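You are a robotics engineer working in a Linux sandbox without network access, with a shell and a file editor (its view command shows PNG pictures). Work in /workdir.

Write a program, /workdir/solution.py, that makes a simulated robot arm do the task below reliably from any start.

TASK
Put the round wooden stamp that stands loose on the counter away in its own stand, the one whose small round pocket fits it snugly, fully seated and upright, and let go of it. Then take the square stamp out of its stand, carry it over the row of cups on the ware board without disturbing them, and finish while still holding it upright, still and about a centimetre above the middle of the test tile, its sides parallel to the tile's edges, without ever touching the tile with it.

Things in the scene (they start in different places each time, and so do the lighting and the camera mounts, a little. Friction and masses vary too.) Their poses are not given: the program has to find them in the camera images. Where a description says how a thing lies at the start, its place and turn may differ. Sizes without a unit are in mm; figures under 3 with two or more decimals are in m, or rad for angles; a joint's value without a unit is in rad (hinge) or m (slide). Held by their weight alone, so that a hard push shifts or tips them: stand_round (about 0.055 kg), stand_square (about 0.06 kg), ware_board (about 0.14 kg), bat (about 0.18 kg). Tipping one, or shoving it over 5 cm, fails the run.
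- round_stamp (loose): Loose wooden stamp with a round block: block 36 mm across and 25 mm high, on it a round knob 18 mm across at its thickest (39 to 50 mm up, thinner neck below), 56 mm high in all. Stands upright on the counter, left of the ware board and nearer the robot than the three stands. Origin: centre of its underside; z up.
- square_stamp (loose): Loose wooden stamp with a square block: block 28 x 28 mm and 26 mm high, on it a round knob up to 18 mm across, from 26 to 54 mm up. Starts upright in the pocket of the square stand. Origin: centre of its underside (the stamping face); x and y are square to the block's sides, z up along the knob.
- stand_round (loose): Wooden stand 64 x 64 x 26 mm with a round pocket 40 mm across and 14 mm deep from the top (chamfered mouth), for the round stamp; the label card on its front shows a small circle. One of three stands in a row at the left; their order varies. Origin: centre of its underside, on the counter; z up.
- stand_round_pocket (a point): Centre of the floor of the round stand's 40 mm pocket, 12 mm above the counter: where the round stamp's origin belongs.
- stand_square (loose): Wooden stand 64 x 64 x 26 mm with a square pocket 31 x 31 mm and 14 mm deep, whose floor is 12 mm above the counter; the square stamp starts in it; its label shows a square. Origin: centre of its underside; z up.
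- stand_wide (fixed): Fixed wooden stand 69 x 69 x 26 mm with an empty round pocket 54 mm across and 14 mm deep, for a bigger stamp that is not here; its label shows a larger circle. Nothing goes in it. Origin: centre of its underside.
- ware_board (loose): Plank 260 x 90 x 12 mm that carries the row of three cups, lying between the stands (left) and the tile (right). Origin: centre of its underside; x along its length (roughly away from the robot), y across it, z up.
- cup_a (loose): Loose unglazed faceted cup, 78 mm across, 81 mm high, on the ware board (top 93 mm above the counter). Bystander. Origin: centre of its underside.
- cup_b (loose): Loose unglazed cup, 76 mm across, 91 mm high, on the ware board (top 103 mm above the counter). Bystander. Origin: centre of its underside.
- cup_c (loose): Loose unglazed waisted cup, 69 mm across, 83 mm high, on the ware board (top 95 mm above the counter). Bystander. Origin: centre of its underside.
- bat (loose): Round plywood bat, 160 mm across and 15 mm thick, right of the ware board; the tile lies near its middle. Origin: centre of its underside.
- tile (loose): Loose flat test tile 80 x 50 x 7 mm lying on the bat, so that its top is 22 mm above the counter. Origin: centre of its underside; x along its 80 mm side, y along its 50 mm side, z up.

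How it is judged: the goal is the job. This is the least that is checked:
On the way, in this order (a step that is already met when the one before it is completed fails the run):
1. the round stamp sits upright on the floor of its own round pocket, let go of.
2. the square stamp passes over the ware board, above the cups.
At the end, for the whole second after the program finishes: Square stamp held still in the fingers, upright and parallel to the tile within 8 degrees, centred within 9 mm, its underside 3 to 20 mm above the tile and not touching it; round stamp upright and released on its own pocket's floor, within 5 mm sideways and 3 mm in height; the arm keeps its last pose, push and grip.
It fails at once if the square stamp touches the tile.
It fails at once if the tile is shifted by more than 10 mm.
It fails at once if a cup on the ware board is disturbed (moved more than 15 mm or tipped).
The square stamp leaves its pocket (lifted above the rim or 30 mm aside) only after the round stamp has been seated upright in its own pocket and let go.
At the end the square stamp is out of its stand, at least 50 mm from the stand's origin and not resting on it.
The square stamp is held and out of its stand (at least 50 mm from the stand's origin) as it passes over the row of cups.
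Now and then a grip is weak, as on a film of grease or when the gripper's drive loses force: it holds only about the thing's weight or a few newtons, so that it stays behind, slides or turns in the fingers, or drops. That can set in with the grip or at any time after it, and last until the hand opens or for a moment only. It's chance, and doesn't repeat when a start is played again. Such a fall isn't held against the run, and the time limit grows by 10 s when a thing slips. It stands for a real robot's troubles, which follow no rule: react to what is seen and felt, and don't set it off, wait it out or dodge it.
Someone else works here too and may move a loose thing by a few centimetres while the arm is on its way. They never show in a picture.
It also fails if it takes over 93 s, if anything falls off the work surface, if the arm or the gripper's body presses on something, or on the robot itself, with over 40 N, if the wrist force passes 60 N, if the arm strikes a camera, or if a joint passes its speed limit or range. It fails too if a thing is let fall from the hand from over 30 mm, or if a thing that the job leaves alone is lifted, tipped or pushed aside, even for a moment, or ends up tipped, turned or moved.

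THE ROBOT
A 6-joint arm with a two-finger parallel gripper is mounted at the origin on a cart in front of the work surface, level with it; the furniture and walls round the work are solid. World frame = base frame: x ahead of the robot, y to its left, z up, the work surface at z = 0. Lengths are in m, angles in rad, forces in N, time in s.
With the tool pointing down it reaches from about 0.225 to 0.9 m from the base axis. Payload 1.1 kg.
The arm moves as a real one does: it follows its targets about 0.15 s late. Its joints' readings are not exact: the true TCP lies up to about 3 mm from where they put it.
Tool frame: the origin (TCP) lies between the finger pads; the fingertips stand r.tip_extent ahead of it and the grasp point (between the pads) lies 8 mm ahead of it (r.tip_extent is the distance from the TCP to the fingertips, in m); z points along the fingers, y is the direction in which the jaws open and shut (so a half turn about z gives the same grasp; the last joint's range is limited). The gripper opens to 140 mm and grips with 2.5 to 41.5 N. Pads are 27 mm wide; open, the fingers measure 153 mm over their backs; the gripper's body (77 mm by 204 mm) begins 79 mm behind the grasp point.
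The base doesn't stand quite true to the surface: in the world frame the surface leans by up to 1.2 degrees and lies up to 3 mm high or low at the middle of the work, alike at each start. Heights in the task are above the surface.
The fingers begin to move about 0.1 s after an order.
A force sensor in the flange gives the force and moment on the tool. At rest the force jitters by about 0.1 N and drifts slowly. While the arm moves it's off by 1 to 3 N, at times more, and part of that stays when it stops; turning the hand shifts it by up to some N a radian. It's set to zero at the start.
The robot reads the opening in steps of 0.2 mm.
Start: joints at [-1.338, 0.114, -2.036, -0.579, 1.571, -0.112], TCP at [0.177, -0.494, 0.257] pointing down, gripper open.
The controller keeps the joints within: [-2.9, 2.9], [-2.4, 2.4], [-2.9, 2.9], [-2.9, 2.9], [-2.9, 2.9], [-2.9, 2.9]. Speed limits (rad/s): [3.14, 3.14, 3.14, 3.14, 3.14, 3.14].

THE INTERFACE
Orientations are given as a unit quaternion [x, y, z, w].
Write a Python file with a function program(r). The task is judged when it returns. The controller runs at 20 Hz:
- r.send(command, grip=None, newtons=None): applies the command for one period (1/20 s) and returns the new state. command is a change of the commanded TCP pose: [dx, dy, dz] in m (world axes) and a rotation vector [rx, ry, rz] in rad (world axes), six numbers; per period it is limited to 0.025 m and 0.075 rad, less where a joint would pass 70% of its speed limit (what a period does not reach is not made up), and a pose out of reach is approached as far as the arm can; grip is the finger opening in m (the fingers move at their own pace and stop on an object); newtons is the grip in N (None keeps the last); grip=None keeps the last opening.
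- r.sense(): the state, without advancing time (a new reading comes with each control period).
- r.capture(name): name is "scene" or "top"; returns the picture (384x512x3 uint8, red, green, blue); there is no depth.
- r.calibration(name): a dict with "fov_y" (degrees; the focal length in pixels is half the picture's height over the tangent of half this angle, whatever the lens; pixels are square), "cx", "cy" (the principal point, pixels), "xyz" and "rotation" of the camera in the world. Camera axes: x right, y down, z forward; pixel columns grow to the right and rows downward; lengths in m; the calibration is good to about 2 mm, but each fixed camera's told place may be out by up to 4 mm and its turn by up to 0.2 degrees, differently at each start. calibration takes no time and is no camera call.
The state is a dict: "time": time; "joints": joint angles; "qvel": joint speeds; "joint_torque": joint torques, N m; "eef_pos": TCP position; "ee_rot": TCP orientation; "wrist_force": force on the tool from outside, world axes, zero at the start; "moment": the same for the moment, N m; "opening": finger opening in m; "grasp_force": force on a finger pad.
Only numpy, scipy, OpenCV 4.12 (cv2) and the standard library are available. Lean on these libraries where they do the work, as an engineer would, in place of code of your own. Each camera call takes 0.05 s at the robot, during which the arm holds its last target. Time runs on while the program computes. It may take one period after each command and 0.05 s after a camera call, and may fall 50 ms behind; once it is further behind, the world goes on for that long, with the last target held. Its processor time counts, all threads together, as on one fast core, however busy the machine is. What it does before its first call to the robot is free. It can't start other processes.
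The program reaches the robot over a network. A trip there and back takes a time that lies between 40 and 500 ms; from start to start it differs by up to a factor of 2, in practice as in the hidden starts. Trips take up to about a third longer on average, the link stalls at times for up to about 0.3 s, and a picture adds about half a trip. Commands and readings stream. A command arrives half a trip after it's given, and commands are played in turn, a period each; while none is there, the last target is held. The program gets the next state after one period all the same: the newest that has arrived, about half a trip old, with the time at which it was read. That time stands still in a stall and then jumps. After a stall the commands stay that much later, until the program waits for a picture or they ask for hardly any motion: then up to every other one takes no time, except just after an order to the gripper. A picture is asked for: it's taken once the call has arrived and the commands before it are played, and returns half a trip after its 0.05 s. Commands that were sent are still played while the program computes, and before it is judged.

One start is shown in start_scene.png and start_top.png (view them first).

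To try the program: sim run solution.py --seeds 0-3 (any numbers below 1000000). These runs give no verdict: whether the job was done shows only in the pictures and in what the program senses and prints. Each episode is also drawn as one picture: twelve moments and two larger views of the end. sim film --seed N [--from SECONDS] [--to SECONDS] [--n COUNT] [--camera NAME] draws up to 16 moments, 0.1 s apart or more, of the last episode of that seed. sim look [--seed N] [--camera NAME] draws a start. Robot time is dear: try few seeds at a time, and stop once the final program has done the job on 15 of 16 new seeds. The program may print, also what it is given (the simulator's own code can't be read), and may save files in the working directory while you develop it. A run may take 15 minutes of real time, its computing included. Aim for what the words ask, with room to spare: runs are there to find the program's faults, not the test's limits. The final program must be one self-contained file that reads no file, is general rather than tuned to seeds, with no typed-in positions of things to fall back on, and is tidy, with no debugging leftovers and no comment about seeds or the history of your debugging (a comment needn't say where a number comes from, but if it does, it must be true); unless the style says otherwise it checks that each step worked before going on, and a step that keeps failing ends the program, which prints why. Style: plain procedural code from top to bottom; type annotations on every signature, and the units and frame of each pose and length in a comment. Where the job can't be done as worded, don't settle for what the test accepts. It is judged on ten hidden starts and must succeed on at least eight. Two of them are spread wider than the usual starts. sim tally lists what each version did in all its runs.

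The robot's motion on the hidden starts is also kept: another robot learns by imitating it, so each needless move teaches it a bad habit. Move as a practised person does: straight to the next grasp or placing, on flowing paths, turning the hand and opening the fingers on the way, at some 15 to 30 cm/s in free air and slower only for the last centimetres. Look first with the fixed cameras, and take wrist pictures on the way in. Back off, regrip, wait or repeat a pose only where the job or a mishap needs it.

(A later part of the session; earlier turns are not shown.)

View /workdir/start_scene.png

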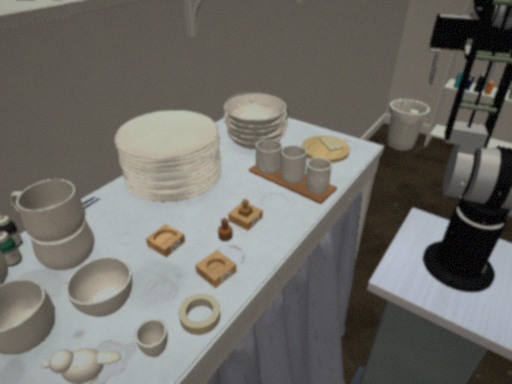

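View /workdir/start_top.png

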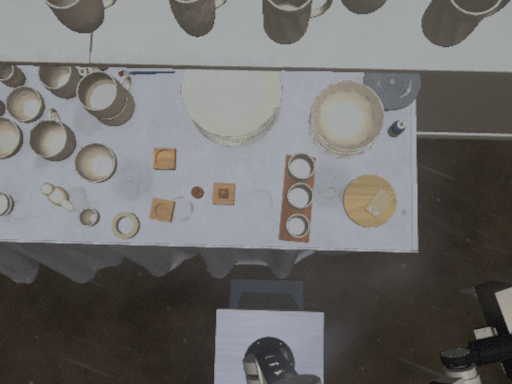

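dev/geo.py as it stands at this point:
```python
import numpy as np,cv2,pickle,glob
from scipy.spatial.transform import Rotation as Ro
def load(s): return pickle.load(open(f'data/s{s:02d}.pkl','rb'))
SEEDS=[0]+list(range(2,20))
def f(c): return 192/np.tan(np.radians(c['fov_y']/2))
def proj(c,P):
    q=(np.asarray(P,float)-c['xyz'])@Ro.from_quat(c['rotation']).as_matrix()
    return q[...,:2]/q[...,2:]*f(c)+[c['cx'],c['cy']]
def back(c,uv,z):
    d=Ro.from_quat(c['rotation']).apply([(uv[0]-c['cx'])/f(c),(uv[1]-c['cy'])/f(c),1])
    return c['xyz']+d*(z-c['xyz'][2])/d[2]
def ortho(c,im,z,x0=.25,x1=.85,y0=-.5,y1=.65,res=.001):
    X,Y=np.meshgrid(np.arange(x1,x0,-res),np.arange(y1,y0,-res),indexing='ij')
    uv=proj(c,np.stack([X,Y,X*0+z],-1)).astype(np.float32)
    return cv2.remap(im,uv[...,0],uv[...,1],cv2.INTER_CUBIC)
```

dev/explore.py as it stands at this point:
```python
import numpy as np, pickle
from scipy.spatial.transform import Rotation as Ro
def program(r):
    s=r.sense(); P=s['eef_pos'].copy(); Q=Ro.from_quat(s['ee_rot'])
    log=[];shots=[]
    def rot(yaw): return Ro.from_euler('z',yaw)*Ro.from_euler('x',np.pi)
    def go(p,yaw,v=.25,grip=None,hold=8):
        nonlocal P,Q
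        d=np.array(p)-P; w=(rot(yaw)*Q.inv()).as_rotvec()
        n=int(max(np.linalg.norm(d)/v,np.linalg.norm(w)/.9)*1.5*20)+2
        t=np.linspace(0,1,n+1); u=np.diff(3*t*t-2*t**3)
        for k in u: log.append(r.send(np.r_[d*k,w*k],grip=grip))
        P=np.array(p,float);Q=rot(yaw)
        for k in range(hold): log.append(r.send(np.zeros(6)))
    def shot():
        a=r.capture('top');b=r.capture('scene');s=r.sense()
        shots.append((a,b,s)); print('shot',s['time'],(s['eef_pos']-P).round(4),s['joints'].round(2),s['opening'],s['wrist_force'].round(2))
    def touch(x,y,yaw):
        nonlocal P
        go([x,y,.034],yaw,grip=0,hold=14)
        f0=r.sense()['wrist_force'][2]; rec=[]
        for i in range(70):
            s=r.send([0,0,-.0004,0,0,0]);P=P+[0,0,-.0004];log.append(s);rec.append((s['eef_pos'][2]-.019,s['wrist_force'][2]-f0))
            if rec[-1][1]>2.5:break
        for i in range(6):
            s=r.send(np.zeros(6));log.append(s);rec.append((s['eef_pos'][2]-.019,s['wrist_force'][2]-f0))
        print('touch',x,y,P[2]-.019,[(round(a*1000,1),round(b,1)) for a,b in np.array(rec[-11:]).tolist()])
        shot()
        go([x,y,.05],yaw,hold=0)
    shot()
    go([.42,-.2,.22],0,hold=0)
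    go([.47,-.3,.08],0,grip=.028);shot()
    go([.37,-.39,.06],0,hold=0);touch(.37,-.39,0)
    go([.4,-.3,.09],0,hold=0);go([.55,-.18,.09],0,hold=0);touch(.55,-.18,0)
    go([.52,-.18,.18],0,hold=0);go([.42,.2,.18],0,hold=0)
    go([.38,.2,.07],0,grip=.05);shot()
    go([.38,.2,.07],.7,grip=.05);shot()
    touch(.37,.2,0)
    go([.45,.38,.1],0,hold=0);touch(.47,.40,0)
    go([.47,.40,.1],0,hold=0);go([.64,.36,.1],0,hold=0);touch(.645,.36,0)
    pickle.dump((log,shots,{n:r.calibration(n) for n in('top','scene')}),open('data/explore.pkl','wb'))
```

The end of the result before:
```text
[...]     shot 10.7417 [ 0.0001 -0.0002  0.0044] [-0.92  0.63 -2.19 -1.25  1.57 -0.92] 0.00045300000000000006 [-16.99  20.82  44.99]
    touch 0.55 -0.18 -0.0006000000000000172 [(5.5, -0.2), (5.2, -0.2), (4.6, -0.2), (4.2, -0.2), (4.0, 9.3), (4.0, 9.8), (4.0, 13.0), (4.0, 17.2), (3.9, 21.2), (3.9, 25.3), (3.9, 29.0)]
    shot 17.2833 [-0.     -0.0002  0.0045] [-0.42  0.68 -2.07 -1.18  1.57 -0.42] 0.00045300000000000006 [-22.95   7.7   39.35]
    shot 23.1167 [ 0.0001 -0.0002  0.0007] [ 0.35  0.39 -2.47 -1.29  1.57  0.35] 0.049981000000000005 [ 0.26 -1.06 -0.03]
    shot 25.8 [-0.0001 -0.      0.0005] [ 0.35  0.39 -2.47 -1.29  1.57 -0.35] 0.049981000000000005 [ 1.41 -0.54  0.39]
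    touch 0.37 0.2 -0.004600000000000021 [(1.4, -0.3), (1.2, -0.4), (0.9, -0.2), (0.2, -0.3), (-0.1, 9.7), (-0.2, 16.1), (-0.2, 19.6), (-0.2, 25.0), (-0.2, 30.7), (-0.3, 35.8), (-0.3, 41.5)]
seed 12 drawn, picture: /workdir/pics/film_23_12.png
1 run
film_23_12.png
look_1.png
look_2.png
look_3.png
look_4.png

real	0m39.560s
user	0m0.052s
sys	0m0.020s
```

```bash
cd /workdir; python3 - <<'E'
s=open('dev/explore.py').read()
s=s.replace("go([x,y,.034],yaw,grip=0,hold=14)","z=.0019-.0097*y+.0025*(x-.37);go([x,y,z+.019+.005],yaw,grip=0,hold=12)")
s=s.replace("-.0004","-.00015").replace("for i in range(6):\n            s=r.send(np.zeros(6));","for i in range(3):\n            s=r.send([0,0,.001,0,0,0]);P=P+[0,0,.001];")
s=s.replace("rec[-11:]","rec[-7:]").replace("        shot()\n        go([x,y,.05]","        go([x,y,.05]")
s=s.replace("touch(.37,.2,0)","touch(.37,.15,0)").replace("[.38,.2,.07]","[.42,.17,.07]")
s=s.replace("touch(.47,.40,0)","touch(.45,.38,0);shot()").replace("touch(.645,.36,0)","touch(.645,.36,0);shot()")
s=s.replace("shots.append((a,b,s));","shots.append((a,b,s));pickle.dump((log,shots,{n:r.calibration(n) for n in('top','scene')}),open('data/explore.pkl','wb'));")
open('dev/explore.py','w').write(s)
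import sys;sys.path.insert(0,'dev')
from geo import *
d=load(11);im=ortho(d['cal']['top'],d['top'][0],0.02)[...,::-1].copy()
for x,y in[(.37,-.39),(.55,-.18),(.37,.15),(.45,.38),(.645,.36)]: cv2.circle(im,(int(round((.65-y)*1000)),int(round((.85-x)*1000))),16,(0,0,255),1)
cv2.imwrite('m.png',im)
E
```

View /workdir/m.png

View /workdir/pics/film_23_12.png

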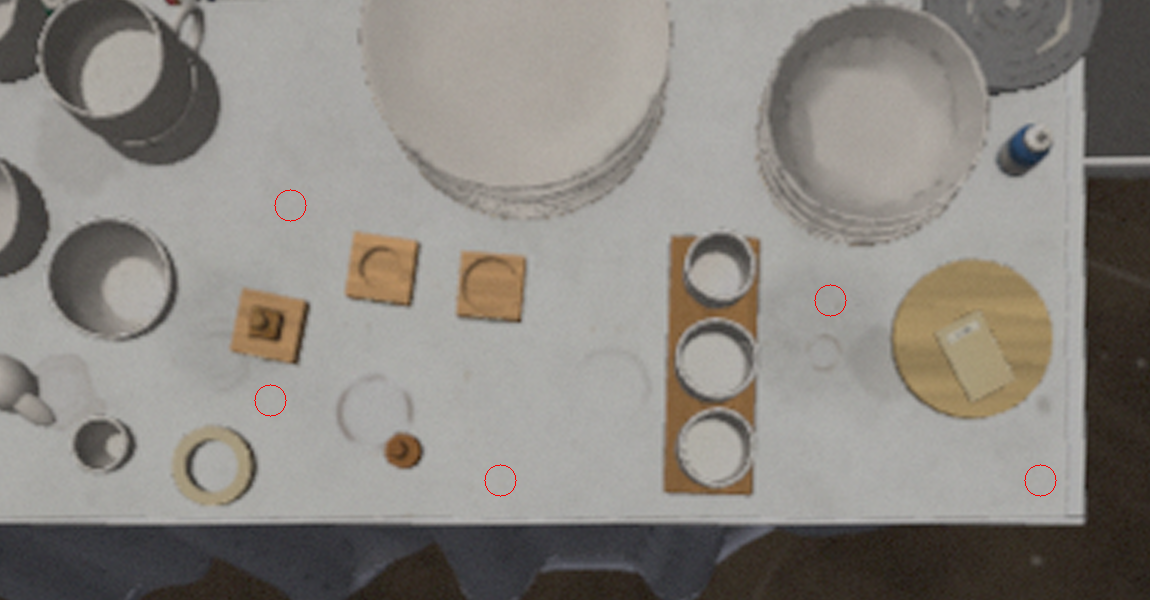

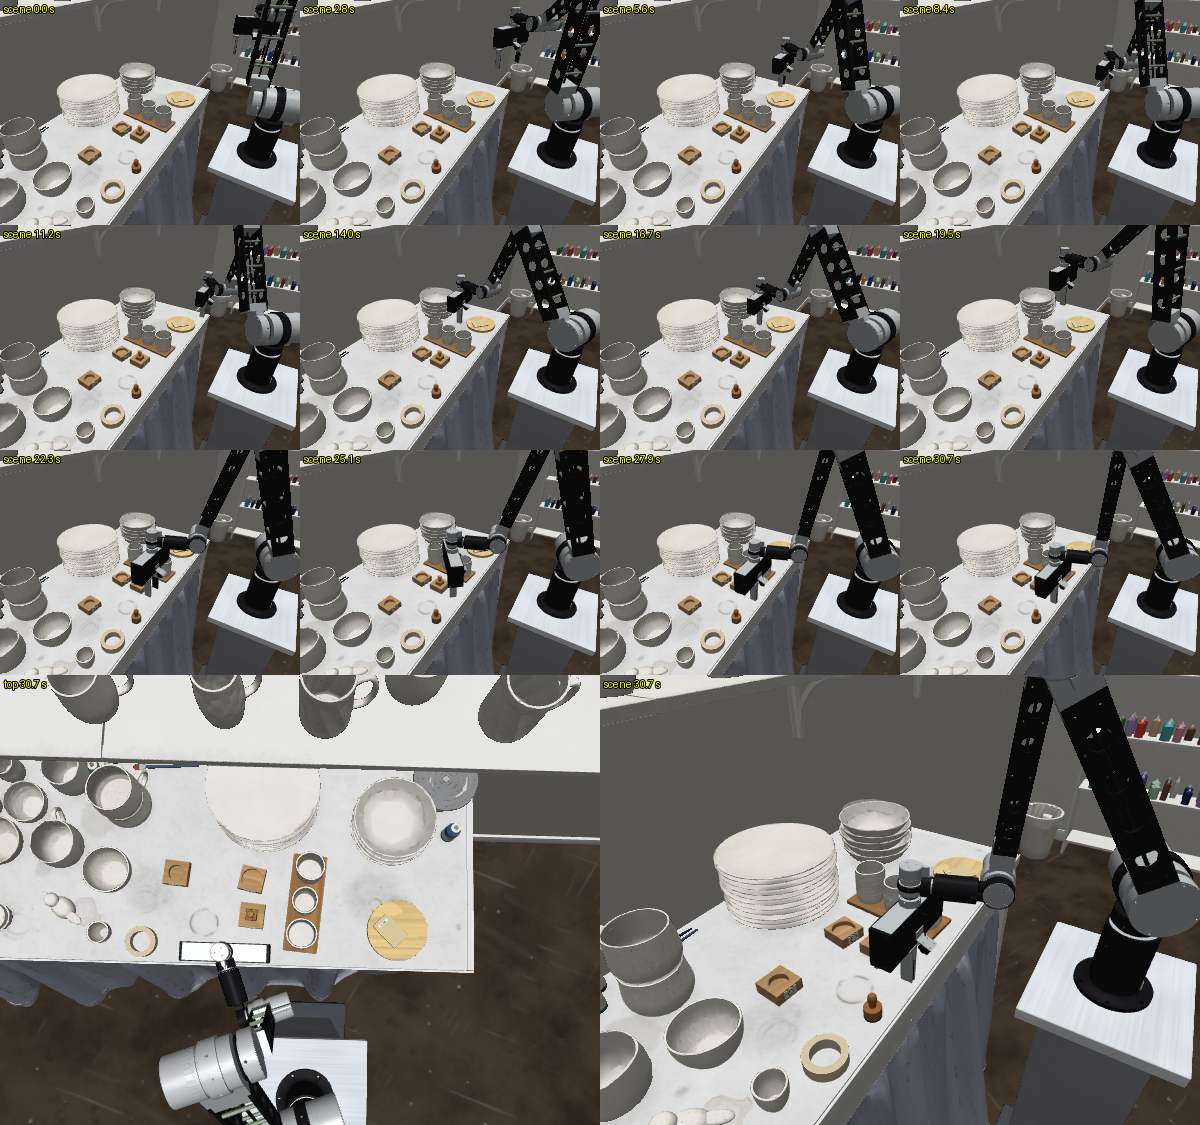

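```bash
cd /workdir; sed -i 's/\.55,-\.18/.44,-.23/g; s/\[.52,-.18,.18\]/[.44,-.23,.18]/' dev/explore.py; time sim run dev/explore.py --seeds 11; python3 - <<'E'
import sys;sys.path.insert(0,'dev')
from geo import *
log,shots,cal=pickle.load(open('data/explore.pkl','rb'))
rows=[]
for a,b,s in shots:
    R=Ro.from_quat(s['ee_rot']);row=[]
    for n,im,z in(('top',a,-.12),('scene',b,-.06)):
        c=proj(cal[n],s['eef_pos']+R.apply([0,0,z])).round().astype(int)
        im=cv2.copyMakeBorder(im,100,100,100,100,0)[c[1]+30:c[1]+170,c[0]+30:c[0]+170]
        im=cv2.resize(im[...,::-1],None,fx=4,fy=4,interpolation=cv2.INTER_CUBIC)
        for sy in(-1,1):
          for sx in(-1,1):
            q=(proj(cal[n],s['eef_pos']+R.apply([sx*.0135,sy*s['opening']/2,.019]))-c+70+.5)*4-.5
            cv2.circle(im,tuple(q.round().astype(int).tolist()),1,(0,0,255),-1)
        row.append(im)
    rows.append(np.vstack(row))
cv2.imwrite('m.png',np.hstack(rows[:3]));cv2.imwrite('s.png',np.hstack(rows[3:]))
E
```

View /workdir/m.png

View /workdir/s.png

```text
seed 11: ran (42.23 s)
  peaks (forces smoothed over 0.04 s; joint_speed as a share of its limit): {'wrist_N': 23.53, 'joint_speed': 0.26}
  printed:
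    shot 0.8083 [-0. -0.  0.] [-1.34  0.11 -2.04 -0.58  1.57 -0.11] 0.13967500000000002 [-0.04  0.05  0.11]
    shot 5.7333 [ 0.     -0.0002  0.0006] [-0.67  0.51 -2.12 -1.06  1.57 -0.67] 0.027935 [1.27 0.68 0.12]
    touch 0.37 -0.39 0.006632999999999965 [(6.0, -0.1), (5.9, 0.2), (5.7, 0.8), (5.7, 4.7), (5.6, 5.7), (5.6, 7.5), (5.6, 9.3)]
    touch 0.44 -0.23 0.004955999999999964 [(4.6, 0.7), (4.3, 0.4), (4.2, 2.4), (4.2, 6.0), (4.2, 7.4), (4.1, 9.9), (4.1, 12.0)]
    shot 20.9833 [ 0.0001 -0.0002  0.0007] [ 0.25  0.41 -2.41 -1.25  1.57  0.25] 0.049981000000000005 [1.35 1.14 0.35]
    shot 23.6583 [-0.     -0.0002  0.0005] [ 0.25  0.41 -2.41 -1.25  1.57 -0.45] 0.049981000000000005 [2.11 2.1  0.65]
    touch 0.37 0.15 0.0013949999999999657 [(0.7, 0.0), (0.5, 0.3), (0.4, 1.6), (0.3, 4.6), (0.3, 7.3), (0.3, 9.4), (0.3, 11.6)]
    touch 0.45 0.38 -0.00018600000000003336 [(-0.9, 0.0), (-1.0, 0.1), (-1.1, 1.6), (-1.2, 3.8), (-1.2, 4.1), (-1.2, 5.5), (-1.2, 8.6)]
    shot 34.5833 [ 0.     -0.0001  0.0006] [ 0.6   0.62 -2.03 -1.09  1.57  0.6 ] 0.00045300000000000006 [1.55 0.73 0.08]
    touch 0.645 0.36 0.000645499999999969 [(-0.1, 0.4), (-0.1, 0.8), (-0.3, 0.8), (-0.4, 2.7), (-0.4, 2.9), (-0.4, 2.9), (-0.4, 5.1)]
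    shot 40.7917 [ 0.     -0.0002  0.0006] [ 0.43  0.83 -1.56 -0.82  1.57  0.43] 0.00045300000000000006 [ 1.5   0.38 -0.07]
seed 11 drawn, picture: /workdir/pics/film_24_11.png
1 run

real	0m45.915s
user	0m0.051s
sys	0m0.000s
```

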